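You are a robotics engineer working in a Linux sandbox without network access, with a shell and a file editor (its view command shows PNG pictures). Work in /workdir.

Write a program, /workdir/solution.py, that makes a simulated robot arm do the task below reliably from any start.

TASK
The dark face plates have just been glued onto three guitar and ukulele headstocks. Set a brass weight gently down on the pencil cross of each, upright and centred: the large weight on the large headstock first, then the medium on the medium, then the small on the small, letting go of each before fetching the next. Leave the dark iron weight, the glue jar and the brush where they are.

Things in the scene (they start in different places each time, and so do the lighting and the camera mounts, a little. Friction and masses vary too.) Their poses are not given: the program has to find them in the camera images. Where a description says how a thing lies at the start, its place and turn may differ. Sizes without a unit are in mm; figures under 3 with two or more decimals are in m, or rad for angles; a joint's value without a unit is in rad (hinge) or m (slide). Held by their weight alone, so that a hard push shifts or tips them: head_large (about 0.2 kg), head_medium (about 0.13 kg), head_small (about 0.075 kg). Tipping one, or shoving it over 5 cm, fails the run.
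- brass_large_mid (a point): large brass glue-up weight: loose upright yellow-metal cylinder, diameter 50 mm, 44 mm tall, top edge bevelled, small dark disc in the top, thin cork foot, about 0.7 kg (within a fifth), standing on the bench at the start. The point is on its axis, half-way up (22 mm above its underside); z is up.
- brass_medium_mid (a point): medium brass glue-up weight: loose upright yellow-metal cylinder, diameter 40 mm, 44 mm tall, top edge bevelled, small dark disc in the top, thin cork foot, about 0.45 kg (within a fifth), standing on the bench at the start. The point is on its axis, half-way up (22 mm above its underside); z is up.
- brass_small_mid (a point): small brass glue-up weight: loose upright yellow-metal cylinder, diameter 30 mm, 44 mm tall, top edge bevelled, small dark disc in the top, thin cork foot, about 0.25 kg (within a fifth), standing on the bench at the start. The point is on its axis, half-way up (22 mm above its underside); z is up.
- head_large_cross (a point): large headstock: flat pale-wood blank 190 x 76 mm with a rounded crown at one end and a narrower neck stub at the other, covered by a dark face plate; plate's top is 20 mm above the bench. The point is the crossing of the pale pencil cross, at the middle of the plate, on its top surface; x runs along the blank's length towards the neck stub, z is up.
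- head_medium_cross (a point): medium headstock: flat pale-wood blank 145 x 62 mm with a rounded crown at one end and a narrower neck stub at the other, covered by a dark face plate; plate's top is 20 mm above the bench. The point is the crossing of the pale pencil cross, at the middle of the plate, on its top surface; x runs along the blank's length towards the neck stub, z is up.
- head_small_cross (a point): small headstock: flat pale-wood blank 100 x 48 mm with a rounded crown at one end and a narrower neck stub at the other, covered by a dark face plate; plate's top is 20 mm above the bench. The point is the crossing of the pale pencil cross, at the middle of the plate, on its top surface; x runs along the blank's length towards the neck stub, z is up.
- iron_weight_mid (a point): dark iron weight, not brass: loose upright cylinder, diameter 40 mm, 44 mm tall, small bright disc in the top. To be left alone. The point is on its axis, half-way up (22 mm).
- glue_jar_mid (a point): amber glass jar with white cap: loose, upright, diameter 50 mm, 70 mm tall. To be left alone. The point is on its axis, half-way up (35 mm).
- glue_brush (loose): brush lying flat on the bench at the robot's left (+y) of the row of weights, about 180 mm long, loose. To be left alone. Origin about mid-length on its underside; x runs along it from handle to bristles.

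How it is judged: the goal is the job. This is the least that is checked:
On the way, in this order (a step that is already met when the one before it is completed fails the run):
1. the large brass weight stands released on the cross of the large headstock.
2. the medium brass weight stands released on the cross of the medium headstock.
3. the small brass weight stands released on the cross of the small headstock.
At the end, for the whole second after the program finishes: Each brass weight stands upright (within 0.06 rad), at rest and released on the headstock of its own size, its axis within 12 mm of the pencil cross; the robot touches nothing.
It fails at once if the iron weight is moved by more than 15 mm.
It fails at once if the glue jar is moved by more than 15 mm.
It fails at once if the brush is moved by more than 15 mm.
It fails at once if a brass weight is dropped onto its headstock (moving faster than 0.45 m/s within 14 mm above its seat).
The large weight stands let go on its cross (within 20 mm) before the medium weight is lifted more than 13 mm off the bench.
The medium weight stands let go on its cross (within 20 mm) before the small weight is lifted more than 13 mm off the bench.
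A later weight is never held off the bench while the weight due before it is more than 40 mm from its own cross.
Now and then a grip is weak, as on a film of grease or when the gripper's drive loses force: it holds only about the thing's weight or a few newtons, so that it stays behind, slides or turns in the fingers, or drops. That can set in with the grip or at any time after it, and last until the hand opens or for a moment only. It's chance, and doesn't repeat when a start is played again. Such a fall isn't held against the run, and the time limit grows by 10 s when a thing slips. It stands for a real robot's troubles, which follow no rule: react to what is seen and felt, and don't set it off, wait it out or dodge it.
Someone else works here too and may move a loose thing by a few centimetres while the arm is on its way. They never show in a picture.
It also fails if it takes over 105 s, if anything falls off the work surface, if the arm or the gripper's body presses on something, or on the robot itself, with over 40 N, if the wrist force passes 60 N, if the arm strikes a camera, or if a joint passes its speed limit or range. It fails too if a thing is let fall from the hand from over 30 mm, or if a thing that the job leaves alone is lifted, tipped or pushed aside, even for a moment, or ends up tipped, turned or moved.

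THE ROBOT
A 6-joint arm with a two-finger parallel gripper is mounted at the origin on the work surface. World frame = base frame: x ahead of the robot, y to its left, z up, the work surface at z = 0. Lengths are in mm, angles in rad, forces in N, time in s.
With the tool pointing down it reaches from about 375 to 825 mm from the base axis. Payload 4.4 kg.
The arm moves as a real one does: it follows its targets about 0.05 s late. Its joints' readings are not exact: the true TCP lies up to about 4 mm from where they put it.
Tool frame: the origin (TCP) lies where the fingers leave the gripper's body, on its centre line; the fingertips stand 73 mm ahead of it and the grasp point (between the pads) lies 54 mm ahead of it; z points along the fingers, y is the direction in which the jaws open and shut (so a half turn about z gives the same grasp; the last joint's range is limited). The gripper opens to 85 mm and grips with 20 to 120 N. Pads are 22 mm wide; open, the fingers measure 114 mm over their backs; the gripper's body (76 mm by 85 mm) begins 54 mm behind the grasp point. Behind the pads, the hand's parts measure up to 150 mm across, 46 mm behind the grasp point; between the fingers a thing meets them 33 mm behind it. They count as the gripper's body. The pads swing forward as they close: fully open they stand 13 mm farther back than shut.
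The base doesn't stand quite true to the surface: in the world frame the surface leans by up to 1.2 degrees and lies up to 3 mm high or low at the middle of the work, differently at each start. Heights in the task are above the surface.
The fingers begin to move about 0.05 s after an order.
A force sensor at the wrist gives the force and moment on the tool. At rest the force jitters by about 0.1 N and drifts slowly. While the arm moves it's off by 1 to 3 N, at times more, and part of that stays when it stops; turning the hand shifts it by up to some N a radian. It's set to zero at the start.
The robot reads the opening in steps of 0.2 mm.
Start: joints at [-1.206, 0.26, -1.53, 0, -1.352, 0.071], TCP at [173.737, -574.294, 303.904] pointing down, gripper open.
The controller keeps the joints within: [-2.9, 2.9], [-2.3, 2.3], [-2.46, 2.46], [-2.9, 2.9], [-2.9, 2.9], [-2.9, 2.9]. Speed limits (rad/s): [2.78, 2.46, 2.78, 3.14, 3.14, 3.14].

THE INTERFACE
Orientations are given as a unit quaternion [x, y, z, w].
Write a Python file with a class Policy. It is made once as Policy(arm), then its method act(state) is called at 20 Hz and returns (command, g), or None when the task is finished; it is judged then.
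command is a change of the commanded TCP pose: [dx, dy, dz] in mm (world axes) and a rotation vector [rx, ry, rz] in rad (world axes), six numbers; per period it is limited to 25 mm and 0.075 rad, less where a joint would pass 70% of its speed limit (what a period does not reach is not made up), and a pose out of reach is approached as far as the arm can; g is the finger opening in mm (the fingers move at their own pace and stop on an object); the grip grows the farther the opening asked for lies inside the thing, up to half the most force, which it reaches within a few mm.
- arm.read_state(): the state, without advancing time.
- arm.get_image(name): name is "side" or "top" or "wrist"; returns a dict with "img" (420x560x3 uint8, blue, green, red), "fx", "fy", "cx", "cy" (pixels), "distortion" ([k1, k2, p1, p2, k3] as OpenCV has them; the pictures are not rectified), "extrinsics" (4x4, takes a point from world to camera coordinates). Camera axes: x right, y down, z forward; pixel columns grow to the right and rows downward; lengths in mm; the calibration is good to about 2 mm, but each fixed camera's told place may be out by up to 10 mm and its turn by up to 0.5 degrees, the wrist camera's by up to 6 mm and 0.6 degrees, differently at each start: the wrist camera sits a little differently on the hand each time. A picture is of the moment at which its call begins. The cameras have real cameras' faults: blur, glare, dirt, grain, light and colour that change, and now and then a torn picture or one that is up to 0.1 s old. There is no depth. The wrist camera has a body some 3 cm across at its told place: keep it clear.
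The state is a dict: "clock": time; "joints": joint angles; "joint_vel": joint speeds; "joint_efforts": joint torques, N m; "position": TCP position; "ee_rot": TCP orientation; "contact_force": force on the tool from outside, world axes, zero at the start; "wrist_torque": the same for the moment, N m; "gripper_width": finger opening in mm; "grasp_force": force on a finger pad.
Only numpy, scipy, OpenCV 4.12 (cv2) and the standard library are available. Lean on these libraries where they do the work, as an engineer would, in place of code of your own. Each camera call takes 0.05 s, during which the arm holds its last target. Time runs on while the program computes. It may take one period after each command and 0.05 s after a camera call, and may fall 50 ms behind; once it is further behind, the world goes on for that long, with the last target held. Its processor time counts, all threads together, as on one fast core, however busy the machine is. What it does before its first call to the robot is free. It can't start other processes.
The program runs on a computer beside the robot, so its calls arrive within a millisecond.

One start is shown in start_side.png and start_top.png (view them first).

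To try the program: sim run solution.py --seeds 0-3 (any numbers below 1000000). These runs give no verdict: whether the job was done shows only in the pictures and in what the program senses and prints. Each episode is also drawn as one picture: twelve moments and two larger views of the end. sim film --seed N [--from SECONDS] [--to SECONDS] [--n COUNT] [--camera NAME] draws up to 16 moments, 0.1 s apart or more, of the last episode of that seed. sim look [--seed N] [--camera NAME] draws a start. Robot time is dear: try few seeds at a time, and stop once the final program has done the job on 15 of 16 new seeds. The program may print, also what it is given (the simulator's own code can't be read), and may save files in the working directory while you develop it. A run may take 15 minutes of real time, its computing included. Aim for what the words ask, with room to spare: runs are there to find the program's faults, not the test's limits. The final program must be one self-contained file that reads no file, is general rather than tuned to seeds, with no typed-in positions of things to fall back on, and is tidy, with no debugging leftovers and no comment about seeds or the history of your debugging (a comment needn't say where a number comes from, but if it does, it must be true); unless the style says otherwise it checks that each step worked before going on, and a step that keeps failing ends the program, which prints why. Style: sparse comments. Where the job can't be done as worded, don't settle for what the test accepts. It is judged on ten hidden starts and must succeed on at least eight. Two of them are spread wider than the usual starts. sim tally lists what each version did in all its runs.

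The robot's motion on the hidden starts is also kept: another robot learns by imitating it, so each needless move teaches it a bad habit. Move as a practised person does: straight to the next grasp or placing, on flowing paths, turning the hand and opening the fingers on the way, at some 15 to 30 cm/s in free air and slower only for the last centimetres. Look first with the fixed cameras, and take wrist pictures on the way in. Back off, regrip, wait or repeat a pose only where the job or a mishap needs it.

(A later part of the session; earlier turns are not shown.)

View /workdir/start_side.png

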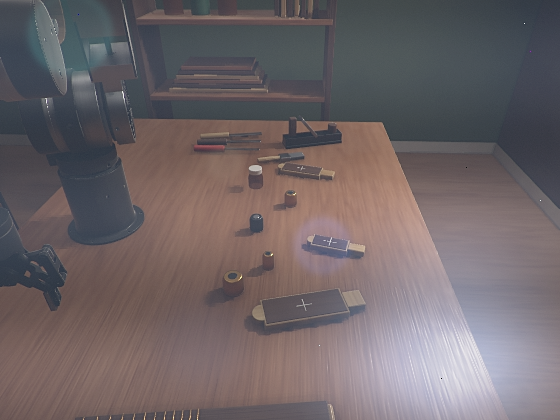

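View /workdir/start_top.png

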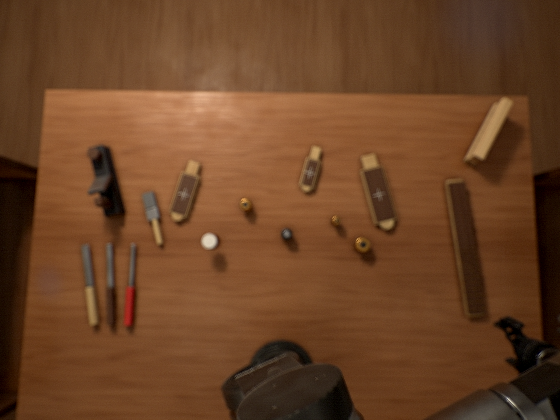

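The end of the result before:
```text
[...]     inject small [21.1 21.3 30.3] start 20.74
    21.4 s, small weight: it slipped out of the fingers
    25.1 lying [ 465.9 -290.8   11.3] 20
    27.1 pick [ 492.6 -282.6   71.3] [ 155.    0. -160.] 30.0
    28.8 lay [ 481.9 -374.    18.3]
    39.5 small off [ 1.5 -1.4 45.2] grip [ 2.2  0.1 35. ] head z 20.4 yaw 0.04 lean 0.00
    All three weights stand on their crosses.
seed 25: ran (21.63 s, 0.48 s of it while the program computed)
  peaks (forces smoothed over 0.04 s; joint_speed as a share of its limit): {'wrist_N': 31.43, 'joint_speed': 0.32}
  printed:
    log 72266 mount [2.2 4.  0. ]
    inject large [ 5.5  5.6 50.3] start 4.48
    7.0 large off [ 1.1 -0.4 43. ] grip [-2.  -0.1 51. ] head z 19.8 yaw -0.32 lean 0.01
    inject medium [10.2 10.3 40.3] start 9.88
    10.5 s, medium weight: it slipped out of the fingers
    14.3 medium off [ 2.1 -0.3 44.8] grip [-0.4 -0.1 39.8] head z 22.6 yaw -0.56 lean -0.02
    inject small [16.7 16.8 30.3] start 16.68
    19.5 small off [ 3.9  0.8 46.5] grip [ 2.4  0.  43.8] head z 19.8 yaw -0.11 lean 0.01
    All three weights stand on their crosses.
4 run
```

```bash
cd /workdir && sed -n 1,600p solution.py
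```

```bash
cd /workdir && sed -n 600,1200p solution.py
```

```bash
cd /workdir && cat dev.py; sim tally | tail -30
```

```text
"""Sets three brass weights on the pencil crosses of three headstocks. Units: mm, rad, N, s."""
import itertools
from dataclasses import dataclass, field
from functools import lru_cache

import cv2
import numpy as np
from scipy.optimize import least_squares, linear_sum_assignment
from scipy.spatial.transform import Rotation

cv2.setNumThreads(1)

SIZES = ("large", "medium", "small")
RADIUS = dict(large=25.0, medium=20.0, small=15.0, iron=20.0, jar=25.0)
BLANK = dict(large=(190.0, 76.0), medium=(145.0, 62.0), small=(100.0, 48.0))
WEIGHT_H, JAR_H, PLATE_H = 44.0, 70.0, 20.0
DISC = dict(large=11.0, medium=8.7, small=6.5)  # radius of the dark disc in a weight's top
RIM = 4.0  # pale wood around a face plate
FINGERTIP = 73.0
UP = np.array([0.0, 0.0, 1.0])


def unit(angle):
    return np.stack([np.cos(angle), np.sin(angle), np.zeros_like(angle)], axis=-1)


def turn(angle, axis=UP):
    return cv2.Rodrigues(axis * angle)[0]


def circle(radius, count=32):
    return radius * unit(np.linspace(0, 2 * np.pi, count, endpoint=False))


def flat(vectors):
    return np.linalg.norm(np.asarray(vectors)[..., :2], axis=-1)


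def height(name):
    return JAR_H if name == "jar" else WEIGHT_H


@dataclass
class Thing:
    """A cylinder or a headstock; pos is the middle of its top face."""
    name: str
    pos: np.ndarray
    yaw: float = 0.0
    cov: np.ndarray = field(default_factory=lambda: np.diag([15.0, 15.0, 5.0]) ** 2)
    seen: float = -np.inf
    agreeing: int = 0  # sightings in a row that agree
    bench: float = 0.0  # height of the bench where it stood

    def sighted(self, pos, view, depth_error):
        """Kalman update; a sighting far from the estimate means that the thing was moved."""
        ray = pos - view.eye
        noise = np.eye(3) * (0.8 + view.speed / 150) ** 2 + np.outer(ray, ray) * depth_error ** 2
        cov, surprise = self.cov + np.eye(3) * 0.7, pos - self.pos
        self.agreeing += 1
        if surprise @ np.linalg.solve(cov + noise, surprise) > 16:
            self.agreeing = 1
            cov += np.diag([30.0, 30.0, 2.0]) ** 2
        gain = cov @ np.linalg.inv(cov + noise)
        self.pos, self.cov, self.seen = self.pos + gain @ surprise, cov - gain @ cov, view.clock


# ---------------------------------------------------------------- pictures

class View:
    """A picture, or the mean of several from one place, with its camera model."""

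    def __init__(self, shots):
        shot = shots[0]
        self.img = np.mean([s["img"] for s in shots], axis=0, dtype=np.float32)
        self.focal = np.array([shot["fx"], shot["fy"]])
        self.centre = np.array([shot["cx"], shot["cy"]])
        self.radial = shot["distortion"][:2]
        self.rot = shot["extrinsics"][:3, :3]
        self.eye = -self.rot.T @ shot["extrinsics"][:3, 3]
        self.clear = np.ones(self.img.shape[:2], np.uint8)

    def project(self, points):
        cam = (points - self.eye) @ self.rot.T
        xy = cam[..., :2] / np.maximum(cam[..., 2:], 1.0)
        r2 = np.minimum(xy[..., :1] ** 2 + xy[..., 1:] ** 2, 2.0)
        uv = xy * (1 + r2 * (self.radial[0] + self.radial[1] * r2)) * self.focal + self.centre
        return uv.astype(np.float32)

    def sample(self, points):
        """Colours at a 2-D array of points, and which of the points are in plain view."""
        uv = self.project(points)
        colours = cv2.remap(self.img, uv, None, cv2.INTER_LINEAR, borderMode=cv2.BORDER_REPLICATE)
        return colours, cv2.remap(self.clear, uv, None, cv2.INTER_NEAREST)

    def hide(self, points):
        hull = cv2.convexHull(self.project(points).clip(-3000, 3000).astype(np.int32))
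        cv2.fillConvexPoly(self.clear, hull, 0)

    def at_height(self, point, z):
        return self.eye + (point - self.eye) * (z - self.eye[2]) / (point[2] - self.eye[2])


class WristView(View):
    """A wrist picture with the hand's pose at the moment it shows."""

    def __init__(self, shot, told, mount_error, state, speed):
        super().__init__([shot])
        tool = np.linalg.inv(told @ shot["extrinsics"])
        self.tcp, self.tool = tool[:3, 3], tool[:3, :3]
        self.eye = self.eye + self.tool @ mount_error
        self.clock, self.opening, self.speed = state["clock"], state["gripper_width"], speed


def grid(half, step):
    """Level patch about the origin, rows along x and columns along y."""
    nx, ny = (np.ones(2) * half / step).astype(int)
    return np.stack(np.mgrid[-nx:nx + 1, -ny:ny + 1, 0:1], axis=-1)[:, :, 0] * float(step)


def blur(img, sigma):
    return cv2.GaussianBlur(img, (0, 0), sigma)


def opponents(img):
    """Lightness, yellowness and blueness, in logarithms so that shade matters little."""
    return cv2.transform(cv2.log(img + 25), np.array([[0, 1, 0], [-1.2, 4, -2.8], [0.5, 0, -0.5]]))


def against_bench(colours, step):
    coarse = cv2.resize(colours, None, fx=step / 24, fy=step / 24, interpolation=cv2.INTER_AREA)
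    coarse = cv2.medianBlur(cv2.medianBlur(coarse, 5), 5)
    return colours - cv2.resize(coarse, colours.shape[1::-1])


def gradients(img):
    return cv2.Sobel(img, -1, 0, 1, scale=1 / 8), cv2.Sobel(img, -1, 1, 0, scale=1 / 8)


def edge_field(img, floor, clear=1):
    """Correlated with an edge_kernel, gives how well the picture's edges follow the drawing's (-1 to 1)."""
    gx, gy = gradients(img)
    gain = clear / np.sqrt(gx * gx + gy * gy + floor * floor)
    return -gradients(gx * gain)[0] - gradients(gy * gain)[1]


def edge_kernel(drawing):
    return drawing / np.hypot(*gradients(drawing)).sum()


def correlate(img, kernel):
    return cv2.filter2D(img, -1, kernel, borderType=cv2.BORDER_CONSTANT)


def peaks(score, spacing, count):
    found = np.argwhere(score == cv2.dilate(score, np.ones((spacing, spacing), np.uint8)))
    return [tuple(p) for p in found[np.argsort(-score[tuple(found.T)])[:count]]]


@lru_cache(None)
def rings(radii, values, half, step, soft):
    """Drawing of concentric rings, innermost first."""
    r = flat(grid(half, step))
    inside = [np.clip((edge - r) / step + 0.5, 0, 1) for edge in radii]
    drawing = sum(np.multiply.outer(b - a, v) for a, b, v in zip([0] + inside, inside, values))
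    return blur(drawing.astype(np.float32), soft / step)


def on_headstock(size, local, margin=0.0):
    length, width = BLANK[size]
    a, b = local[..., 0], np.abs(local[..., 1])
    blank = (np.abs(a) < length / 2 + margin) & (b < width / 2 + margin)
    neck = (a > 0) & (a < length / 2 + 45 + margin) & (b < 0.31 * width + margin)
    return blank | neck | (np.hypot(a + length / 2, b) < 0.32 * width + margin)


@lru_cache(None)
def headstock_kernel(size, degrees, step):
    length, width = BLANK[size]
    yaw = np.radians(degrees)
    points = grid(np.array([length / 2 + 60, (length / 2 + 45) * abs(np.sin(yaw)) + width / 2 + 12]), step)
    local = cv2.resize(points, None, fx=3, fy=3) @ turn(yaw)
    a, b = np.abs(local[..., 0]), np.abs(local[..., 1])
    cross = (np.maximum(a, b) < 18) & (np.minimum(a, b) < 1.5)
    plate = (a < length / 2 - RIM) & (b < width / 2 - RIM) & ~cross
    drawing = np.where(plate, -0.4, on_headstock(size, local, step / 4)).astype(np.float32)
    return edge_kernel(blur(cv2.resize(drawing, points.shape[1::-1], interpolation=cv2.INTER_AREA), 0.75))


# ---------------------------------------------------------------- survey from above

WORK_MIDDLE, WORK_HALF = np.array([540.0, 0.0, 0.0]), np.array([380.0, 600.0])
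SURVEY_TURNS = range(-60, 61, 5)
CLOSE_TURNS = range(-16, 17, 4)


def within_reach(points):
    return (flat(points) > 330) & (flat(points) < 870)


def survey_headstocks(view, turns, least, step=4.0):
    points = WORK_MIDDLE + PLATE_H * UP + grid(WORK_HALF, step)
    colours = opponents(view.sample(points)[0])
    edges = edge_field(colours[..., 0] + 1.5 * colours[..., 1], 0.05)
    options = []
    for size in SIZES:
        scores = np.array([correlate(edges, headstock_kernel(size, a, step)) for a in turns])
        best = scores.max(axis=0) * within_reach(points)
        options.append([(best[p], Thing(size, points[p], np.radians(turns[scores[:, p[0], p[1]].argmax()])))
                        for p in peaks(best, 15, 6)])
    apart = (trio for trio in itertools.product(*options)
             if all(flat(a[1].pos - b[1].pos) > 50 for a, b in itertools.combinations(trio, 2)))
    trio = max(apart, key=lambda t: sum(score for score, _ in t))
    return {head.name: head for _, head in trio} if all(score > least for score, _ in trio) else None


def top_appearance(name):
    """Radius of the yellowness edge, and ring radii with their colours against the bench."""
    r, shade = RADIUS[name], (-0.2, 0.0, 0.0)
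    if name == "jar":
        return r - 1, (r - 1, r + 7), ((0.6, 0.57, 0.28), shade)
    if name == "iron":
        return r - 5, (9, r - 4, r + 6), ((0.4, 0.55, 0.3), (-0.4, 0.5, 0.3), shade)
    return r - 2, (r / 2 - 4, r - 2, r + 8), ((-0.55, 0.35, 0.3), (0.25, 0.55, -0.07), shade)


def edge_contrast(colours, curves, shifts):
    """Mean colour step across pixel curves (0 to 1), for each shift of them all."""
    total = 0
    for curve in curves:
        along = np.gradient(curve, axis=0)
        across = along[:, ::-1] * [1, -1] / np.linalg.norm(along, axis=1, keepdims=True)
        one, other = (cv2.remap(colours, np.float32(curve + s * across + shifts[:, None]), None, cv2.INTER_LINEAR)
                      for s in (-0.8, 0.8))
        total = total + np.tanh(np.linalg.norm((one - other).mean(axis=1), axis=1) / 0.25)
    return total / len(curves)


def side_witness(side, heads):
    """Gives a function that rates an upright cylinder's outline in the side picture."""
    colours = opponents(side.img) * np.float32([1, 0.7, 2])
    curves = []
    for head in heads.values():
        half = np.array([*BLANK[head.name], 0]) / 2 - RIM
        corners = half * [[1, 1, 0], [1, -1, 0], [-1, -1, 0], [-1, 1, 0]]
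        lines = [*zip(corners, np.roll(corners, 1, axis=0))]
        curves += [side.project(head.pos + np.linspace(a, b, 12) @ turn(head.yaw).T) for a, b in lines]
    shifts = grid(14, 1)[..., :2].reshape(-1, 2)
    shifts = shifts[edge_contrast(colours, curves, shifts).argmax()] + grid(4, 0.5)[..., :2].reshape(-1, 2)

    def rate(name, top):
        r, foot = RADIUS[name], top * [1, 1, 0]
        facing = np.arctan2(*(side.eye - top)[1::-1])
        arc = unit(facing + np.linspace(-1.1, 1.1, 8))
        flanks = [np.linspace(foot + 3 * UP, top - 7 * UP, 8) + r * unit(facing + s * np.pi / 2) for s in (-1, 1)]
        rims = [foot + r * arc, top - (r - 3) * arc, top - 3 * UP + (r - 1) * arc]
        return edge_contrast(colours, [side.project(c) for c in flanks + rims], shifts).max()

    return rate


def survey_cylinders(view, side, heads, step=2.5):
    """The weights and the jar, and points of whatever else lies on the bench."""
    points = WORK_MIDDLE + WEIGHT_H * UP + grid(WORK_HALF, step)
    colours = against_bench(opponents(blur(view.sample(points)[0], 0.8)), step)
    free = within_reach(points)
    for head in heads.values():
        free &= ~on_headstock(head.name, (points - view.at_height(head.pos, WEIGHT_H)) @ turn(head.yaw), 8)
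    edges = edge_field(colours[..., 1].copy(), 0.06)
    fits = np.array([correlate(edges, edge_kernel(rings((top_appearance(n)[0],), (1,), 40, step, 2.5)))
                     for n in RADIUS])
    spots = peaks(fits.max(axis=0) * free, 15, 25)
    window = rings((38,), (1,), 40, step, 1.0)[..., None] * np.float32([0.5, 1, 2])
    rate = side_witness(side, heads)
    scores = np.zeros((len(RADIUS), len(spots)))
    for (i, name), (j, (row, col)) in itertools.product(enumerate(RADIUS), enumerate(spots)):
        model = rings(*top_appearance(name)[1:], 40, step, 4.0) * window
        seen = cv2.getRectSubPix(colours, window.shape[:2], (int(col), int(row))) * window
        scores[i, j] = fits[i, row, col] + (model * seen).sum() / (np.linalg.norm(model) * np.linalg.norm(seen) + 1e-6)
        if scores[i, j] > 0.7:
            scores[i, j] += 1.5 * rate(name, view.at_height(points[row, col], height(name)))
    things = {}
    for name, i, j in zip(RADIUS, *linear_sum_assignment(-scores)):
        things[name] = Thing(name, view.at_height(points[spots[j]], height(name)))
        free &= flat(points - points[spots[j]]) > RADIUS[name] + 10
    tint = blur(colours, 1.5)
    pale = (tint[..., 1] > 0.2) | (tint[..., 2] > 0.1) & (tint[..., 0] > -0.15)
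    clutter = points[::2, ::2][(free & pale)[::2, ::2]]
    return things, np.array([view.at_height(p, 15.0) for p in clutter]).reshape(-1, 3)


# ---------------------------------------------------------------- close views from the wrist

def pad_outline():
    """Tool-frame points on the open pads' silhouette, with a step from each towards the bench behind."""
    edges = []
    for side in (-1, 1):
        edges += [((x, side * 42.7, 58.8), (0, -side, 0)) for x in np.linspace(-5, 5, 8)]
        edges += [((11, side * y, 54.0), (1, 0, 0)) for y in np.linspace(44.5, 48.5, 8)]
    edges += [((-11, 42.7, z), (-0.6, -0.8, 0)) for z in np.linspace(30, 52, 8)]
    return np.array(edges).transpose(1, 0, 2)


def mount_error(view, position, rot):
    """Where the wrist camera really sits less where it is told to, in the tool frame."""
    points, outward = pad_outline()
    best = np.zeros(3)
    for span, step, gap in ((7, 1.0, 0.8), (1, 0.25, 0.4)):
        shifts = best + np.array(list(itertools.product(np.arange(-span, span + step / 2, step), repeat=3)))
        light, dark = (np.log(view.sample(position + (points + s * outward - shifts[:, None]) @ rot.T)[0][..., 2] + 25)
                       for s in (gap, -gap))
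        best = shifts[np.tanh(2 * (light - dark)).mean(axis=1).argmax()]
    return best


def hide_hand(view):
    position, rot, gap = view.tcp, view.tool, view.opening / 2
    tip = FINGERTIP + 2 - 13 * (gap / 42.5) ** 2
    for side in (-1, 1):
        pad = [(x, side * y, z) for x in (-12, 12) for y in (gap - 1, gap + 12) for z in (25, tip)]
        links = [(x, side * y, z) for x in (-15, 15) for y, z in ((18, 0), (70, 0), (gap + 1, 28), (gap + 22, 28))]
        view.hide(position + np.array(pad) @ rot.T)
        view.hide(position + np.array(links) @ rot.T)
    view.clear[375:] = 0


def hide_weight(view, size, top):
    rim = top + circle(RADIUS[size] + 2)
    view.hide(np.vstack([rim, rim - WEIGHT_H * UP]))


def brightness(colours):
    light = (colours[..., 1] / 128) ** 2.2
    return light / (light.mean() + 0.02)


def brassiness(colours):
    """Rises from a grey disc to the brass round it, but hardly from brass to a glint on it."""
    blue, green, red = np.moveaxis(colours, -1, 0)
    return (red - blue) / (red + blue + 30) + np.minimum(green / (np.median(green[:, -4:]) + 1), 1) ** 2


def fit_outline(view, tone, points, normals, pos, frame, axis, freedom):
    """Fits a flat outline across which tone rises, and which may turn out of frame about axis.

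    Gives its place and turn, and which of the points found their edge and which are in view.
    """
    pose = start = np.r_[pos, 0.0]
    hold = np.array([0.005, 0.005, 0.02, 1 / freedom])
    for reach in (3.0, 2.0):
        offsets = np.arange(-reach, reach + 0.1, 0.25)
        spin = turn(pose[3], axis) @ frame
        placed, across = pose[:3] + points @ spin.T, normals @ spin.T
        colours, clear = view.sample(placed[:, None] + offsets[:, None] * across[:, None])
        slope = np.gradient(blur(tone(colours), 1.2), axis=1)
        peak = slope[:, 1:-1].argmax(axis=1) + 1
        before, top, after = (slope[np.arange(len(peak)), peak + k] for k in (-1, 0, 1))
        shift = offsets[peak] + 0.125 * (after - before) / np.maximum(2 * top - before - after, 1e-6)
        visible = clear.all(axis=1)
        good = visible & (top > 0.012) & (top >= before) & (top >= after)
        if good.sum() < 12:
            return None
        rays = (placed + shift[:, None] * across)[good] - view.eye

        def misfit(p):
            spin = turn(p[3], axis) @ frame
            eye, local = (view.eye - p[:3]) @ spin, rays @ spin
            return ((eye - local * eye[2] / local[:, 2:] - points[good]) * normals[good]).sum(axis=1)

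        pose = least_squares(lambda p: np.r_[misfit(p), hold * (p - start)], pose, loss="soft_l1", f_scale=0.3,
                             x_scale=[1, 1, 5, 0.02], max_nfev=8).x
    matched = np.zeros(len(points), bool)
    matched[good] = np.abs(misfit(pose)) < 0.6 + view.speed / 400
    return pose[:3], pose[3], matched, visible


def find_weight(view, size, near, span, least=0.55, hinge=None, frame=np.eye(3)):
    """Middle of a weight's top within span of near and its lean about hinge (if given), or None.

    The top is expected to face along the z axis of frame.
    """
    r, disc = RADIUS[size], DISC[size]
    step = 1.0 if span < 90 else 1.5
    local = grid(span + r + 6, step)
    points = near + local @ frame.T
    colours, clear = view.sample(points)
    colours = opponents(blur(colours, 1.0))
    ring = edge_field(colours[..., 0] - 1.5 * colours[..., 2], 0.03)
    rim = edge_field(colours[..., 1] + 0.3 * colours[..., 0], 0.03)
    score = correlate(ring, edge_kernel(rings((disc,), (-1,), r, step, 1.0)))
    if frame[2, 2] > 0.5:  # on its side the top mirrors the bench, and its rim doesn't show
        score = (score + correlate(rim, edge_kernel(rings((r - 3,), (1,), r + 6, step, 1.5)))) / 2
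    score *= clear * (flat(local) < span)
    for spot in peaks(score, 21, 2):
        if score[spot] < least:
            break
        axis, freedom = (UP, 0.01) if hinge is None else (hinge, 2.0)
        fit = fit_outline(view, brassiness, circle(disc, 40), circle(1, 40), points[spot], frame, axis, freedom)
        right_size = fit and np.linalg.norm(fit[0] - points[spot]) < 0.11 * np.linalg.norm(view.eye - near)
        if right_size and fit[2].mean() > 0.7:
            return fit[:2]
    return None


def gold(colours):
    tint = opponents(blur(colours, 1.0))
    return tint[..., 1] - 2 * tint[..., 2]


def find_brass(view, size, near, span, step=2.0):
    """Middle of the most brass-coloured patch as big as a weight, or None."""
    points = near + grid(span, step)
    colours, clear = view.sample(points)
    if not clear.any():
        return None
    tint = gold(colours)
    patch = rings((RADIUS[size] - 2,), (1,), 30, step, 2.0)
    score = correlate((tint - np.median(tint[clear > 0])) * clear, patch / patch.sum())
    spot = peaks(score, 9, 1)[0]
    return points[spot] if score[spot] > 0.27 else None


def find_lying(view, size, near):
    """Middle of a weight on its side, seen from straight above, and the likely heading of its top; or None."""
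    r = RADIUS[size]
    points = near + grid(70, 1.0)
    colours, clear = view.sample(points)
    edges = edge_field(gold(colours), 0.02, clear)
    gx, gy = gradients(blur(np.log(colours[..., 1] + 25), 1.0))
    streaks = blur(gy * gy - gx * gx, 5), blur(-2 * gx * gy, 5), blur(gx * gx + gy * gy, 5) + 1e-5
    best = (0.0,)
    for heading in np.radians(np.arange(0, 360, 5)):
        local = grid(40, 1.0) @ turn(heading)
        a, b = local[..., 0], np.abs(local[..., 1])
        inside = np.minimum.reduce([a + 22, 22 - a, r - 1.5 - b, (r + 13 - a - b) / 1.4])
        shape = correlate(edges, edge_kernel(blur(np.clip(inside + 0.5, 0, 1).astype(np.float32), 1.0)))
        # The glints on a cylinder run along its axis.
        score = shape + 0.15 * (streaks[0] * np.cos(2 * heading) + streaks[1] * np.sin(2 * heading)) / streaks[2]
        spot = peaks(score * (flat(points - near) < 35), 9, 1)[0]
        best = max(best, (score[spot], spot, heading))
    return (points[best[1]], best[2]) if best[0] > 0.7 else None


@lru_cache(None)
def plate_outline(size):
    """Edges of the face plate and of the pencil cross."""
    half = np.array([*BLANK[size], 0]) / 2 - RIM
    edges = []
    for (along, across), side in itertools.product(((0, 1), (1, 0)), (-1, 1)):
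        a, n = np.eye(3)[along], np.eye(3)[across] * side
        edges += [(t * a + half[across] * n, n) for t in np.arange(4 - half[along], half[along] - 3, 3.0)]
        edges += [(t * a + 1.2 * n, -n) for t in np.r_[-16:-5:2, 6:17:2]]
    return np.array(edges).transpose(1, 0, 2)


def find_headstock(view, head, span, step=2.0):
    """Cross and turn of a headstock within span of where it was, or None."""
    length, width = BLANK[head.name]
    local = grid(np.array([length / 2 + 50, width / 2 + 15]) + span, step)
    points = head.pos + local @ turn(head.yaw).T
    colours, clear = view.sample(points)
    colours = opponents(colours)
    edges = edge_field(colours[..., 0] + colours[..., 1], 0.04, clear)
    scores = np.array([correlate(edges, headstock_kernel(head.name, a, step)) for a in CLOSE_TURNS])
    scores *= flat(local) < span
    k, row, col = np.unravel_index(scores.argmax(), scores.shape)
    outline, normals = plate_outline(head.name)
    yaw = head.yaw + np.radians(CLOSE_TURNS[k])
    fit = fit_outline(view, brightness, outline, normals, points[row, col], turn(yaw), UP, 1.0)
    if not fit:
        return None
    pos, twist, matched, visible = fit
    pinned = all((matched & edge).sum() >= 8 for edge in (normals[:, 0] != 0, normals[:, 1] > 0, normals[:, 1] < 0))
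    if pinned and scores.max() > 0.15 and matched.sum() > 0.6 * visible.sum() and abs(pos[2] - head.pos[2]) < 20:
        return pos, yaw + twist
    return None


# ---------------------------------------------------------------- paths

PERIOD = 0.05
SPEED, CARRY_SPEED, ACCELERATION, TURN_RATE = 270.0, 220.0, 700.0, 1.0
GRIP_DEPTH = 38.0  # from the TCP down to the top of a held weight
SPARE = 24.0  # opening beyond a weight's diameter
TRAVEL_Z, SEARCH_Z = 190.0, 260.0
GRASP_POINT, WRIST_LENGTH = 54.0, 260.0
PICK_PITCH, STAND_PITCH = np.radians([-25, 63])  # of the hand, to stand a fallen weight up
HOVER, CREEP = 3.0, 16.0  # height above the plate from which a weight is crept down, and how fast


def downward(yaw, pitch=0.0):
    """The hand with its camera towards yaw, and its fingers swung that way by pitch."""
    return Rotation.from_euler("yxz", [pitch, np.pi, yaw])


def bearing(point):
    return np.arctan2(point[1], point[0])


def wrapped(angle):
    return (angle + np.pi) % (2 * np.pi) - np.pi


def reachable(point, nearest=400):
    return np.r_[point[:2] * np.clip(flat(point), nearest, 780) / flat(point), point[2]]


def rounded_path(corners, cuts):
    """Points 2 mm apart along a polyline whose corners are cut by (before, after)."""
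    t = np.linspace(0, 1, 24)[:, None]
    pieces = [corners[:1]]
    for a, b, c, (before, after) in zip(corners, corners[1:], corners[2:], cuts):
        enter, leave = (b + (p - b) * cut / max(np.linalg.norm(p - b), cut * (2 if flat(p - b) > 1 else 1), 1e-6)
                        for p, cut in ((a, before), (c, after)))
        pieces.append((1 - t) ** 2 * enter + 2 * t * (1 - t) * b + t ** 2 * leave)
    points = np.vstack(pieces + [corners[-1:]])
    along = np.r_[0, np.cumsum(np.linalg.norm(np.diff(points, axis=0), axis=1))]
    even = np.linspace(0, along[-1], int(along[-1] / 2) + 3)
    return np.column_stack([np.interp(even, along, axis) for axis in points.T])


def arch(start, goal, z, rise, fall, bulge=0.0, reach=90.0):
    """Straight up by rise, across at height z (bowed sideways by bulge), and straight down by fall."""
    over_start, over_goal = np.r_[start[:2], z], np.r_[goal[:2], z]
    corners, cuts = [start], []
    if start[2] < z - 1:
        corners.append(over_start)
        cuts.append((max(z - start[2] - rise, 5), reach))
    side = np.cross(UP, over_goal - over_start) / max(flat(goal - start), 1)
    middle = (over_start + over_goal) / 2 + bulge * side
    if bulge or flat(middle) < min(flat(start), flat(goal), 450) - 20:
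        corners.append(reachable(middle, 430))
        cuts.append((300, 300))
    return rounded_path(np.array(corners + [over_goal, goal]), cuts + [(reach, max(z - goal[2] - fall, 5))])


def speed_profile(path, top_speed, end_speed):
    along = np.r_[0, np.cumsum(np.linalg.norm(np.diff(path, axis=0), axis=1) + 1e-6)]
    bend = np.linalg.norm(np.gradient(np.gradient(path, along, axis=0), along, axis=0), axis=1)
    limit = np.minimum(top_speed, np.sqrt(1.3 * ACCELERATION / np.maximum(bend, 1e-6)))
    limit = np.minimum(limit, end_speed + 4.5 * (along[-1] - along))
    braking = limit ** 2 + 2 * ACCELERATION * along
    return along, np.sqrt(np.maximum(np.minimum.accumulate(braking[::-1])[::-1] - 2 * ACCELERATION * along, 0))


def clearance(tcp, yaw, boxes, obstacles):
    """Room left at each pose between boxes (half x, half y, depth below the TCP) and posts (x, y, top, radius)."""
    away = obstacles[None, :, :3] - tcp[:, None]
    cos, sin = np.cos(yaw)[:, None], np.sin(yaw)[:, None]
    x, y = np.abs(away[..., 0] * cos + away[..., 1] * sin), np.abs(away[..., 1] * cos - away[..., 0] * sin)
    gaps = [np.maximum(np.hypot(np.maximum(x - hx, 0), np.maximum(y - hy, 0)) - obstacles[:, 3], -away[..., 2] - depth)
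            for hx, hy, depth in boxes]
    return np.min(gaps, axis=(0, 2), initial=100.0)


def hand_boxes(opening):
    return [(11, opening / 2 + 15, FINGERTIP), (20, opening / 2 + 25, 34), (38, 75, 14)]


def tilted_clearance(tcp, attitude, opening, obstacles):
    """Like clearance, for one pose of any attitude, with the hand as a cloud of balls."""
    gap = opening / 2
    parts = [((-11, 0, 11), (-gap - 13, -gap, gap, gap + 13), (45, 58, 70), 2),
             ((-15, 15), (-gap - 18, gap + 18), (30,), 8),
             ((-30, 0, 30), (-65, -32, 0, 32, 65), (8,), 14),
             ((-36, 36), (-36, 0, 36), (-30, -70, -110, -150), 20)]
    balls = np.array([(*p, radius) for xs, ys, zs, radius in parts for p in itertools.product(xs, ys, zs)])
    away = obstacles[:, None, :3] - tcp - attitude.apply(balls[:, :3])
    return (np.maximum(flat(away) - obstacles[:, 3:], -away[..., 2]) - balls[:, 3]).min(initial=100.0)


def within_arm(tcp, attitude):
    wrist = tcp - attitude.apply([0, 0, WRIST_LENGTH])
    return 375 < flat(wrist) < 820 and abs(wrapped(bearing(attitude.apply([1, 0, 0])) - bearing(wrist))) < 2.6


# ---------------------------------------------------------------- the job

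class Mishap(Exception):
    """A step went wrong in a way that another try may mend."""


class GiveUp(Exception):
    """The job can't go on."""


class Policy:
    def __init__(self, arm):
        self.arm = arm
        self.state, self.speed = None, 0.0
        self.target, self.attitude, self.opening, self.holds = None, None, 85.0, 0
        self.told_mount = self.mount_error = None
        self.heads, self.things, self.clutter = {}, {}, None
        self.survey_errors, self.survey_shift = [], np.zeros(3)
        self.held, self.width, self.grasp_z = None, 0.0, 0.0
        self.grip, self.grip_seen = None, 0.0  # the held weight's top in the tool frame, and when it was seen
        self.leans, self.loads, self.squeezes = [], [], []
        for size in SIZES:
            for degrees in SURVEY_TURNS:
                headstock_kernel(size, degrees, 4.0)
            for degrees in CLOSE_TURNS:
```

```text
            for degrees in CLOSE_TURNS:
                headstock_kernel(size, degrees, 2.0)
        self.steps = self.job()

    def act(self, state):
        if self.state is not None:
            moved = np.linalg.norm(state["position"] - self.state["position"])
            self.speed = moved / max(state["clock"] - self.state["clock"], PERIOD)
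        self.state = state
        try:
            return next(self.steps, None)
        except GiveUp as reason:
            print(f"Stopped: {reason}")
            return None

    def job(self):
        self.target = self.state["position"].copy()
        self.attitude = Rotation.from_quat(self.state["ee_rot"])
        self.survey()
        for size in SIZES:
            weight, head = self.things[size], self.heads[size]
            for attempt in range(6):
                try:
                    if self.held:
                        yield from self.look_for_headstock(head)
                    elif attempt:
                        yield from self.recover(weight)
                        if self.seated(weight, head):
                            break
                    if not self.held:
                        yield from self.fetch(weight, 0.7 + 1.5 * attempt)
                    yield from self.place(weight, head)
                    break
                except Mishap as mishap:
                    print(f"{self.state['clock']:.1f} s, {size} weight: {mishap}")
            else:
                raise GiveUp(f"the {size} weight could not be put on its cross")
        yield from self.go(self.target + 70 * UP)
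        print("All three weights stand on their crosses.")

    # ------------------------------------------------------------ seeing

    def survey(self):
        top, side = View([self.arm.get_image("top") for _ in range(3)]), View([self.arm.get_image("side")])
        shots = [self.arm.get_image("wrist") for _ in range(2)]
        tool = np.eye(4)
        tool[:3, 3], tool[:3, :3] = self.pose()
        self.told_mount = np.linalg.inv(shots[0]["extrinsics"] @ tool)
        self.mount_error = mount_error(View(shots), *self.pose())
        self.heads = survey_headstocks(top, SURVEY_TURNS, 0.45) or survey_headstocks(top, range(-180, 180, 6), 0.25)
        if not self.heads:
            raise GiveUp("not all three headstocks are in sight")
        self.things, self.clutter = survey_cylinders(top, side, self.heads)

    def pose(self):
        return self.state["position"], Rotation.from_quat(self.state["ee_rot"]).as_matrix()

    def wrist_view(self):
        return WristView(self.arm.get_image("wrist"), self.told_mount, self.mount_error, self.state, self.speed)

    def locate(self, view, thing, span=60):
        before, first = thing.pos, thing.seen < 0
        if not view.sample(thing.pos + grid(span, span / 3))[1].any():
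            return False
        hide_hand(view)
        if thing is self.heads[thing.name]:
            found = find_headstock(view, thing, span)
            if not found:
                return False
            pos, thing.yaw = found
            thing.sighted(pos, view, 0.004 + view.speed * 1.3e-4)
        else:
            found = find_weight(view, thing.name, thing.pos, span)
            if not found:
                return False
            thing.sighted(found[0], view, 0.012 + view.speed * 2.5e-4)
        if first:
            self.correct_survey((thing.pos - before + self.survey_shift) * [1, 1, 0])
        return True

    def correct_survey(self, error):
        """Shifts what only the top camera has seen by that camera's usual error."""
        self.survey_errors.append(error)
        shift = np.median([np.zeros(3)] + self.survey_errors, axis=0) - self.survey_shift
        self.survey_shift = self.survey_shift + shift
        self.clutter = self.clutter + shift
        for thing in (*self.things.values(), *self.heads.values()):
            if thing.seen < 0:
                thing.pos = thing.pos + shift

    def glance_around(self, view):
        """Locates one more weight or headstock that happens to be in plain view."""
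        for thing in (*self.heads.values(), *(self.things[size] for size in SIZES)):
            if thing.seen < 0 and view.sample(thing.pos + grid(15, 15))[1].all():
                self.locate(view, thing, 40)
                return

    def check_held(self, view):
        """Measures where the weight sits in the fingers and how it leans, and blanks it out of the picture."""
        expected = view.tcp + view.tool @ self.grip
        for drop in (0, 9, 18, 27, 36, -9):
            found = find_weight(view, self.held.name, expected - drop * UP, 15, 0.4, view.tool[:, 1])
            if found:
                # The weight lies midway between the jaws, which tells its distance better than its size does.
                eye, top = (np.array([view.eye, found[0]]) - view.tcp) @ view.tool
                self.grip = top + 0.7 * (top - eye) * top[1] / (eye[1] - top[1]) * (abs(top[1]) < 2.5)
                self.grip_seen = view.clock
                self.leans.append(found[1] - np.arcsin(view.tool[2, 0]))
                break
        hide_weight(view, self.held.name, view.tcp + view.tool @ self.grip)

    def seated(self, weight, head):
        return flat(weight.pos - head.pos) < 6 and abs(weight.pos[2] - head.pos[2] - WEIGHT_H) < 10

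    # ------------------------------------------------------------ planning

    def obstacles(self, near, without):
        posts = [[[*t.pos, RADIUS[t.name]] for t in self.things.values() if t is not without]]
        for head in self.heads.values():
            local = grid(np.array([150, 42]), 7).reshape(-1, 3)
            local = local[on_headstock(head.name, local)]
            posts.append(np.c_[head.pos + local @ turn(head.yaw).T, np.full(len(local), 4)])
        posts.append(np.c_[self.clutter, np.full(len(self.clutter), 3)])
        posts = np.vstack(posts)
        return posts[flat(posts[:, None, :2] - near[:, :2]).min(axis=1) < 125]

    def yaw(self):
        return bearing(self.attitude.apply([1, 0, 0]))

    def best_yaw(self, tcp, weight, preferred):
        """A turn of the hand, camera on the far side, that leaves room for the open fingers; and that room."""
        outward = bearing(tcp)
        yaws = np.r_[preferred, outward + np.radians(np.arange(-100, 101, 5))]
        obstacles = self.obstacles(tcp[None], weight)
        room = clearance(np.tile(tcp, (len(yaws), 1)), yaws, hand_boxes(2 * RADIUS[weight.name] + SPARE),
                         obstacles[obstacles[:, 2] > tcp[2] - FINGERTIP - 6])
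        turning = 3 * np.abs(yaws - preferred) + 8 * np.maximum(np.abs(yaws - outward / 2) - 0.4, 0)
        best = np.argmin(turning - np.minimum(room, 22) - 5 * np.minimum(room, 6))
        return yaws[best], room[best]

    def plan_grasp(self, weight, preferred):
        """Turn and depth of the grasp: a shallow one only where low things leave no room."""
        for depth in (GRIP_DEPTH, GRIP_DEPTH + 14):
            yaw, room = self.best_yaw(weight.pos + depth * UP, weight, preferred)
            if room > 1:
                break
        return yaw, depth

    def carry_path(self, weight, goal, yaw):
        """The shortest low arch that keeps the weight clear of things, round them rather than over."""
        r, foot = RADIUS[weight.name], self.grip[2] + WEIGHT_H
        boxes = hand_boxes(2 * r) + [(0.85 * r, 0.85 * r, foot)]
        bench = goal[2] - foot - PLATE_H
        obstacles = self.obstacles(np.linspace(self.target, goal, 12), weight)
        tall = obstacles[obstacles[:, 3] > 10]
        options = []
        for lift, bulge in itertools.product((46, 64, 80, 95), (0, -45, 45, -90, 90)):
            path = arch(self.target, goal, max(bench + foot + lift, self.target[2] + 32), 24, 10, bulge, 60)
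            probe = path[::5]
            room = clearance(probe, np.linspace(self.yaw(), yaw, len(probe)), boxes, tall)
            above = (flat(probe[:, None] - tall[:, :3]) < r + tall[:, 3] + 5).sum()
            options.append((2 * len(path) + 2 * lift + 10 * above + (np.maximum(20 - room, 0) ** 2).sum(), path))
        return min(options, key=lambda option: option[0])[1]

    # ------------------------------------------------------------ moving

    def command(self, target=None, attitude=None):
        self.holds = self.holds + 1 if target is None else 0
        if self.holds >= 4:
            self.resync()
        move = np.zeros(3) if target is None else target - self.target
        spin = np.zeros(3) if attitude is None else (attitude * self.attitude.inv()).as_rotvec()
        move *= min(1, 24.5 / max(np.linalg.norm(move), 1e-9))
        spin *= min(1, 0.052 / max(np.linalg.norm(spin), 1e-9))
        self.target, self.attitude = self.target + move, Rotation.from_rotvec(spin) * self.attitude
        return np.r_[move, spin], self.opening

    def resync(self):
        """The controller drops what it can't reach of a command, so at rest the arm shows its true target."""
        attitude = Rotation.from_quat(self.state["ee_rot"])
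        if (attitude * self.attitude.inv()).magnitude() > 0.035:
            self.attitude = attitude
        if np.linalg.norm(self.state["position"] - self.target) > 12:
            self.target = self.state["position"]

    def follow(self, path, aim, look, guard, final, end_speed, look_within=np.inf):
        """Runs along a path, bending it to where aim() puts its end.

        aim() gives the end's position, its attitude and whether the last `final` mm may be entered;
        look(left) takes a picture, and guard(left) is asked every period and may end the move.
        """
        along, limit = speed_profile(path, CARRY_SPEED if self.held else SPEED, end_speed)
        gate = max(along[-1] - final, 0)
        risen = along[np.argmax(flat(path - path[0]) > 2)]
        s = speed = spin_rate = waited = 0.0
        angle = np.inf
        shift, drift = np.zeros(3), np.zeros(3)
        clock = self.arm.read_state()["clock"] - PERIOD
        next_look, looking = clock + 0.3, False
        while s < along[-1] or angle > 0.02:
            if looking:
                look(along[-1] - s)
                self.state = self.arm.read_state()
                next_look = self.state["clock"] + 0.14
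            if guard and guard(along[-1] - s):
                return
            end, facing, ready = aim()
            dt, clock = np.clip(self.state["clock"] - clock, PERIOD, 2 * PERIOD), self.state["clock"]
            miss = end - path[-1] - shift
            spin = (facing * self.attitude.inv()).as_rotvec()
            angle = np.linalg.norm(spin)

            wanted = np.interp(s + speed * dt, along, limit)
            if s <= gate and (not ready or flat(miss) > 4 or angle > 0.1):
                wanted = min(wanted, 4.5 * (gate - s))
                waited += dt * (wanted < 20 and not ready)
            if waited > 1.5 or s > gate and flat(miss) > 9:
                raise Mishap("it is not where it was expected")
            speed = min(wanted, speed + ACCELERATION * dt)
            s = min(s + speed * dt, along[-1])
            if s >= risen:
                time_left = max((gate - s - 30) / SPEED, 0.2)
                pull = miss / max(time_left, np.linalg.norm(miss) / 150)
                drift += (pull - drift) * min(1, 12 * dt)
                shift += drift * dt
                spin_rate = min(angle / time_left, TURN_RATE, spin_rate + 4 * dt)
            attitude = Rotation.from_rotvec(spin * spin_rate * dt / max(angle, 1e-9)) * self.attitude

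            # The arm holds its target during a picture, so the target leads by half a period before one.
            looking = look is not None and clock + PERIOD >= next_look and 6 < along[-1] - s < look_within
            ahead = s + looking * speed * PERIOD / 2
            yield self.command(shift + [np.interp(ahead, along, axis) for axis in path.T], attitude)

    def go(self, position, attitude=None, guard=None, over=None, end_speed=30):
        """Moves in a line, or in an arch at height over."""
        facing = self.attitude if attitude is None else attitude
        if over is None:
            path, final = rounded_path(np.array([self.target, position]), []), 0
        else:
            path, final = arch(self.target, position, over, 45, 30), over - position[2]
        yield from self.follow(path, lambda: (position, facing, True), None, guard, final, end_speed)

    def settle(self):
        yield from self.wait_for(lambda: self.speed < 20 and flat(self.state["position"] - self.target) < 3, 0.6)

    def wait_for(self, done, seconds):
        deadline = self.state["clock"] + seconds
        while not done() and self.state["clock"] < deadline:
            yield self.command()
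        return done()

    # ------------------------------------------------------------ steps

    def fetch(self, weight, memory):
        """Grasps a standing weight, trusting sightings of it that are up to memory seconds old."""
        planned = weight.pos
        yaw, depth = self.plan_grasp(weight, self.yaw())
        calm = self.state["contact_force"]

        def look(left):
            nonlocal yaw, depth, planned
            view = self.wrist_view()
            self.locate(view, weight)
            if left > 70:
                self.glance_around(view)
            if flat(weight.pos - planned) > 6 and left > 45:
                (yaw, depth), planned = self.plan_grasp(weight, yaw), weight.pos

        def aim():
            sure = weight.agreeing > 1 and weight.seen > self.state["clock"] - memory
            return weight.pos + depth * UP, downward(yaw), sure

        def guard(left):
            nonlocal calm
            if self.target[2] > weight.pos[2] + FINGERTIP + 45:
                self.opening = 2 * RADIUS[weight.name] + SPARE
            if left > 55:
                calm = self.state["contact_force"]
            elif np.linalg.norm(self.state["contact_force"] - calm) > 12:
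                raise Mishap("the fingers met something on the way down")

        nearby = flat(weight.pos - self.target) < 25
        z = max(self.target[2], weight.pos[2] + FINGERTIP + 22) if nearby else TRAVEL_Z
        yield from self.follow(arch(self.target, aim()[0], z, 42, 52), aim, look, guard, 48, 35, look_within=260)
        weight.bench = weight.pos[2] - WEIGHT_H - self.surface(weight.pos)
        yield from self.close_on(weight, 2 * RADIUS[weight.name])
        self.leans, self.grip_seen = [0.0, 0.0], self.state["clock"]

    def close_on(self, weight, width):
        """Grips only lightly: the pads swing forward as they squeeze, and would press the weight on the bench."""
        self.opening = width - 1.3
        yield from self.wait_for(lambda: self.state["gripper_width"] < width + 1, 0.8)
        if not (yield from self.wait_for(lambda: self.state["grasp_force"] > 5, 0.15)):
            self.opening = width - 2.5
            yield from self.wait_for(lambda: self.state["grasp_force"] > 5, 0.25)
        if self.state["grasp_force"] < 5 or abs(self.state["gripper_width"] - width) > 3:
            raise Mishap("the fingers did not get a grip")
        position, rot = self.pose()
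        self.grip = (weight.pos - position) @ rot * [1, 0, 1]
        self.held, self.width, self.grasp_z = weight, width, position[2]
        self.loads, self.squeezes = [], []

    def feel(self):
        """Notes the load on the hand and follows the held weight, unless it is gone."""
        self.loads.append(self.state["contact_force"][2])
        self.squeezes.append(self.state["grasp_force"])
        if self.state["gripper_width"] < self.width - 4.5 or max(self.squeezes[-4:]) < 0.2:
            self.held = None
            raise Mishap("it slipped out of the fingers")
        position, rot = self.pose()
        self.held.pos = position + rot @ self.grip

    def carry(self, left):
        """Guard for moves with a weight: a firm grip in the air, a light one for the landing."""
        self.feel()
        if left < 20:
            self.ease_grip()
        elif self.state["position"][2] > self.grasp_z + 0.7 or len(self.loads) > 5:
            self.opening = self.width - 6
        return left < 30 and len(self.loads) > 8 and self.loads[-1] > np.median(self.loads[-8:]) + 7

    def ease_grip(self):
        """The arm is stiff, so the weight lands in a grip light enough to let it slide."""
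        force = self.state["grasp_force"]
        if self.opening < self.width - 4:
            self.opening = np.clip(self.state["gripper_width"] + 0.9, self.width - 3.5, self.width - 0.6)
        elif force < 45:
            self.opening = np.clip(self.opening + 0.012 * (force - 16), self.width - 3.5, self.width)

    def touch_down(self, travel, speed=CREEP):
        """Lowers the weight, by travel at most, until something carries it, and lets go."""
        floor, hanging = self.target[2] - travel, np.median(self.loads[-8:])
        while self.state["contact_force"][2] < hanging + 3:
            self.feel()
            self.ease_grip()
            if self.target[2] < floor:
                raise Mishap("it met nothing to stand on")
            yield self.command(self.target - speed * PERIOD * UP)
        self.held, self.opening = None, self.width + SPARE
        yield self.command(np.r_[self.target[:2], self.state["position"][2]])
        yield from self.wait_for(lambda: self.state["gripper_width"] > self.opening - 14, 1.0)

    def place(self, weight, head):
        origin, first_grip = weight.pos, self.grip
        sliding = False

        def aim():
            lean = np.median(self.leans[-3:])
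            facing = downward(yaw, -lean if abs(lean) > 0.12 else 0.0)
            hover = HOVER if self.grip_seen > self.state["clock"] - 0.9 else HOVER + 12
            end = head.pos + (WEIGHT_H + hover) * UP - facing.apply(self.grip)
            return end, facing, head.seen > self.state["clock"] - 2.0

        def look(left):
            nonlocal sliding
            view = self.wrist_view()
            self.check_held(view)
            sliding = self.grip[2] - first_grip[2] > 7 and flat(self.target - origin) < 15
            if not sliding:
                self.locate(view, head, 50)

        yaw = self.yaw()
        yaw, _ = self.best_yaw(aim()[0], weight, yaw)
        path = self.carry_path(weight, aim()[0], yaw)
        yield from self.follow(path, aim, look, lambda left: self.carry(left) or sliding, 12, CREEP)
        if sliding:
            yield from self.put_back(weight, origin)
            raise Mishap("it slid in the fingers as they rose")
        yield from self.touch_down(weight.pos[2] - WEIGHT_H - head.pos[2] + 10)
        view = self.wrist_view()
        found = find_weight(view, weight.name, np.r_[weight.pos[:2], head.pos[2] + WEIGHT_H], 20, 0.4)
        if found:
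            weight.pos = found[0]
            hide_weight(view, weight.name, weight.pos)
            self.locate(view, head, 50)
        if not (found and self.seated(weight, head)):
            raise Mishap("it is not seen standing on its cross")

    # ------------------------------------------------------------ mishaps

    def put_back(self, weight, origin):
        self.ease_grip()
        yield from self.settle()
        self.check_held(self.wrist_view())
        self.feel()
        lift = weight.pos[2] - origin[2]
        if lift < 6 or self.grip[2] > FINGERTIP - 7 or self.grip_seen < self.state["clock"]:
            self.held = None
        else:
            self.loads = self.loads[-1:]
            yield from self.touch_down(lift + 10, 2 * CREEP)

    def look_for_headstock(self, head):
        """Backs off, weight in hand, to where the whole plate shows."""
        self.opening = self.width - 6
        vantage = reachable(np.r_[head.pos[:2], TRAVEL_Z] - 35 * unit(self.yaw()))
        yield from self.go(vantage, downward(self.yaw()), lambda left: self.feel(), over=TRAVEL_Z)
        yield from self.settle()
        view = self.wrist_view()
        self.check_held(view)
        if not self.locate(view, head, 90):
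            raise Mishap("its headstock is not to be seen")

    def recover(self, weight):
        """Finds the weight again, and stands it up if it fell over."""
        self.opening = 2 * RADIUS[weight.name] + SPARE
        yield from self.wait_for(lambda: self.state["gripper_width"] > self.opening - 8, 0.6)
        yield from self.go(np.r_[self.target[:2], max(self.target[2], weight.bench + WEIGHT_H + FINGERTIP + 25)])
        if self.spot_standing(self.wrist_view(), weight, weight.pos, 70):
            return
        for _ in range(4):
            fallen = yield from self.search(weight)
            if not fallen or (yield from self.stand_up(weight, *fallen)):
                return
            yield from self.move_aside(weight, *fallen)
        raise GiveUp(f"the {weight.name} weight could not be stood up")

    def spot_standing(self, view, weight, near, span):
        hide_hand(view)
        found = find_weight(view, weight.name, np.r_[near[:2], weight.bench + WEIGHT_H + PLATE_H / 2], span)
        if not found:
            return False
        top = view.at_height(found[0], weight.bench + self.surface(found[0]) + WEIGHT_H)
        for other in self.things.values():
            if other is not weight and other.seen < 0 and weight.seen < 0 and flat(other.pos - top) < 25:
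                other.pos = np.r_[weight.pos[:2], other.pos[2]]  # the survey had mixed the two up
        weight.pos, weight.cov, weight.seen, weight.agreeing = top, np.eye(3) * 3.0 ** 2, view.clock, 2
        hide_weight(view, weight.name, top)
        self.locate(view, self.heads[weight.name])
        return True

    def surface(self, point):
        on_plate = any(on_headstock(h.name, (point - h.pos) @ turn(h.yaw)) for h in self.heads.values())
        return PLATE_H * on_plate

    def view_from_above(self, point, z):
        outward = bearing(point)
        vantage = reachable(np.r_[point[:2], z] - turn(outward) @ [55, 24, 0])
        yield from self.go(vantage, downward(outward), over=max(z, self.target[2]))
        yield from self.settle()
        return self.wrist_view()

    def hide_others(self, view, weight):
        for size in SIZES:
            if size != weight.name:
                hide_weight(view, size, self.things[size].pos)

    def search(self, weight):
        """Looks round about for the weight; gives its middle and heading if it lies on its side."""
        r, last = RADIUS[weight.name], weight.pos
        for offset in ((0, 0), (-150, 0), (0, 230), (0, -230), (170, 0)):
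            near = reachable(np.r_[last[:2] + offset, weight.bench + r])
            view = yield from self.view_from_above(near, SEARCH_Z)
            if self.spot_standing(view, weight, near, 170):
                return None
            self.hide_others(view, weight)
            near = find_brass(view, weight.name, near, 230) if weight.seen > 0 else None
            for _ in range(4):
                if near is None:
                    break
                view = yield from self.view_from_above(near, TRAVEL_Z)
                if self.spot_standing(view, weight, near, 60):
                    return None
                self.hide_others(view, weight)
                near = view.at_height(near, weight.bench + self.surface(near) + r)
                lying = find_lying(view, weight.name, near)
                if lying and flat(lying[0] - near) < 6:
                    return lying
                near = lying[0] if lying else find_brass(view, weight.name, near, 120)
        raise GiveUp(f"the {weight.name} weight is not to be seen")

    def free_spot(self, weight):
        """A place on the bench, and a heading, with room to lay the hand nearly flat."""
        options = []
        for radius, angle in itertools.product(range(410, 760, 40), np.arange(-0.66, 0.67, 0.11)):
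            spot = radius * unit(angle) + weight.bench * UP
            obstacles = self.obstacles(spot + np.outer([-90, 0, 90], unit(angle + np.pi / 2)), weight)
            room = (flat(obstacles[:, :3] - spot) - obstacles[:, 3]).min(initial=80) - 50
            headings = (angle - np.pi / 2, angle + np.pi / 2)
            for yaw in headings:
                attitude = downward(yaw, STAND_PITCH)
                tcp = spot + 28 * UP - attitude.apply([0, 0, GRASP_POINT])
                room = min(room, tilted_clearance(tcp, attitude, 2 * RADIUS[weight.name] + SPARE, obstacles))
            yaw = headings[int(wrapped(self.yaw() - bearing(self.target)) > 0)]
            options.append((flat(spot - weight.pos) - 40 * room, spot, yaw))
        return min(options, key=lambda option: option[0])[1:]

    def stand_up(self, weight, middle, heading):
        """Takes a lying weight from its top end and tips it upright, if there is room for that."""
        r = RADIUS[weight.name]
        weight.pos, self.opening = middle, 2 * r + SPARE
        obstacles = self.obstacles(middle[None], weight)
        for yaw in (heading, heading + np.pi):
            attitude = downward(yaw, PICK_PITCH)
            offset = 5 * unit(yaw) + max(26 - r, 2) * UP - attitude.apply([0, 0, GRASP_POINT])
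            tcp = middle + offset
            if not within_arm(tcp, attitude) or tilted_clearance(tcp, attitude, self.opening, obstacles) < 3:
                break
            if abs(wrapped(yaw - bearing(middle)) - wrapped(self.yaw() - bearing(middle))) > 3:
                yield from self.view_from_above(middle, TRAVEL_Z)
            yield from self.go(tcp + 60 * UP, attitude, over=TRAVEL_Z)
            yield from self.settle()
            view = self.wrist_view()
            frame = turn(yaw) @ turn(np.pi / 2, unit(np.pi / 2))
            top = find_weight(view, weight.name, middle + WEIGHT_H / 2 * unit(yaw), 14, 0.55, UP, frame)
            if top:
                weight.pos = middle + (top[0] - middle) @ unit(yaw + np.pi / 2) * unit(yaw + np.pi / 2)
                yield from self.pick_lying(weight, weight.pos + offset, attitude, 2 * r)
                spot, yaw = self.free_spot(weight)
                yield from self.lay(weight, spot + WEIGHT_H / 2 * UP, downward(yaw, STAND_PITCH))
                weight.pos, weight.cov, weight.agreeing = spot + WEIGHT_H * UP, np.eye(3) * 6.0 ** 2, 0
                return True
        return False

    def move_aside(self, weight, middle, heading):
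        """Lays a fallen weight in a free place, gripping it by its flanks or its ends."""
        r = RADIUS[weight.name]
        obstacles = self.obstacles(middle[None], weight)
        tcp = middle + max(FINGERTIP + 4 - r, r + 32) * UP
        grasps = []
        for quarter, width in enumerate((2 * r, WEIGHT_H) * 2):
            twist = wrapped(heading + quarter * np.pi / 2 - bearing(middle))
            room = clearance(tcp[None], np.array([bearing(middle) + twist]), hand_boxes(width + 16), obstacles)[0]
            grasps.append((min(room, 20) - 3 * abs(twist), bearing(middle) + twist, width))
        _, yaw, width = max(grasps)
        self.opening = width + 16
        yield from self.go(tcp + 60 * UP, downward(yaw), over=TRAVEL_Z)
        yield from self.pick_lying(weight, tcp, downward(yaw), width)
        spot, across = self.free_spot(weight)
        yield from self.lay(weight, spot + r * UP, downward(across if width == 2 * r else bearing(spot)))

    def pick_lying(self, weight, tcp, attitude, width):
        calm = self.state["contact_force"]

        def guard(left):
            if np.linalg.norm(self.state["contact_force"] - calm) > 10:
                raise Mishap("the fingers met something beside it")

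        yield from self.go(tcp + 28 * UP, attitude, guard)
        while self.target[2] > tcp[2] + 0.01:
            guard(0)
            yield self.command(np.r_[tcp[:2], max(self.target[2] - 1.6, tcp[2])])
        yield from self.close_on(weight, width)

    def lay(self, weight, middle, attitude):
        tcp = middle + 10 * UP - attitude.apply(self.grip)
        yield from self.go(tcp, attitude, self.carry, over=TRAVEL_Z - 20, end_speed=CREEP)
        yield from self.touch_down(25)
        yield from self.go(self.target + 60 * UP - attitude.apply([0, 0, 25]))
```

```text


import pickle, zlib
np.set_printoptions(precision=1, suppress=True, linewidth=200)
_P = Policy
class Policy(_P):
    def __init__(s, arm):
        s.log = []; s.ev = []; s.shots = []
        class A:
            read_state = staticmethod(arm.read_state)
            def get_image(_, n):
                st = arm.read_state(); f = arm.get_image(n); s.shots.append((n, st, f)); return f
        super().__init__(A())
    def locate(s, view, t, span=60):
        r = super().locate(view, t, span); hd = t is s.heads[t.name]
        s.ev.append((view.clock, 'head' if hd else 'wt', t.name, r, t.pos.copy(), getattr(find_headstock if hd else find_weight, 'dbg', None)))
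        return r
    def check_held(s, view):
        super().check_held(view); s.ev.append((view.clock, 'grip', s.held.name, True, np.r_[s.grip, np.degrees(s.leans[-1])], getattr(find_weight,'dbg',None)))
    def place(s, w, h):
        yield from super().place(w, h)
        print(f"{s.state['clock']:.1f}", w.name, 'off', w.pos - h.pos, 'grip', s.grip, 'head z %.1f' % h.pos[2], 'yaw %.2f lean %.2f' % (s.yaw(), s.leans[-1]))
    def stand_up(s, w, m, h):
        print('%.1f lying' % s.state['clock'], m, round(np.degrees(h)))
        return (yield from super().stand_up(w, m, h))
    def pick_lying(s, w, tcp, att, width):
        print('%.1f pick' % s.state['clock'], tcp, np.degrees(att.as_euler('yxz')), width)
        yield from super().pick_lying(w, tcp, att, width)
    def lay(s, w, m, att):
        print('%.1f lay' % s.state['clock'], m)
        yield from super().lay(w, m, att)
    def act(s, st):
        r = None
        try:
            r = super().act(st)
            s.log.append((st, s.target.copy(), s.opening, r))
            return r
        finally:
            if not hasattr(s, 'fh'):
                k = zlib.crc32(s.shots[0][2]['extrinsics'].tobytes()) % 100000
                s.fh = open(f'data/run_{k}.pkl', 'wb'); print('log', k, 'mount', s.mount_error, flush=True)
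            pickle.dump(dict(log=s.log, ev=s.ev, shots=s.shots if s.fh.tell() < 5.5e7 else []), s.fh); s.fh.flush(); s.log = []; s.ev = []; s.shots = []
versions 1-1: 12 runs
version 2, probe2.py: 2 runs, on seeds 6,9; peak wrist force 3 N, highest fall 0 mm, largest shift of a thing to be left alone 0 mm
version 3, probe.py: 24 runs, on seeds 12-35; peak wrist force 0 N, highest fall 0 mm, largest shift of a thing to be left alone 0 mm
version 4, try.py: 1 runs, on seeds 0; peak wrist force 64 N, highest fall 0 mm, largest shift of a thing to be left alone 0 mm
version 5, try.py: 1 runs, on seeds 0; peak wrist force 47 N, highest fall 0 mm, largest shift of a thing to be left alone 0 mm
version 6, try.py: 1 runs, on seeds 1; peak wrist force 42 N, highest fall 0 mm, largest shift of a thing to be left alone 0 mm
version 7, try.py: 4 runs, on seeds 0-3; peak wrist force 61 N, highest fall 0 mm, largest shift of a thing to be left alone 0 mm
version 8, try.py: 6 runs, on seeds 0-1,4-7; peak wrist force 33 N, highest fall 13 mm, largest shift of a thing to be left alone 0 mm
version 9, try.py: 8 runs, on seeds 8-15; peak wrist force 58 N, highest fall 0 mm, largest shift of a thing to be left alone 0 mm
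version 10, try.py: 6 runs, on seeds 14-19; peak wrist force 77 N, highest fall 43 mm, largest shift of a thing to be left alone 0 mm
version 11, try.py: 6 runs, on seeds 14-19; peak wrist force 42 N, highest fall 51 mm, largest shift of a thing to be left alone 4 mm
version 12, try.py: 6 runs, on seeds 15-17,20-22; peak wrist force 69 N, highest fall 47 mm, largest shift of a thing to be left alone 0 mm
version 13, try.py: 4 runs, on seeds 22-25; peak wrist force 36 N, highest fall 33 mm, largest shift of a thing to be left alone 0 mm
The program as it stands hasn't run.
```

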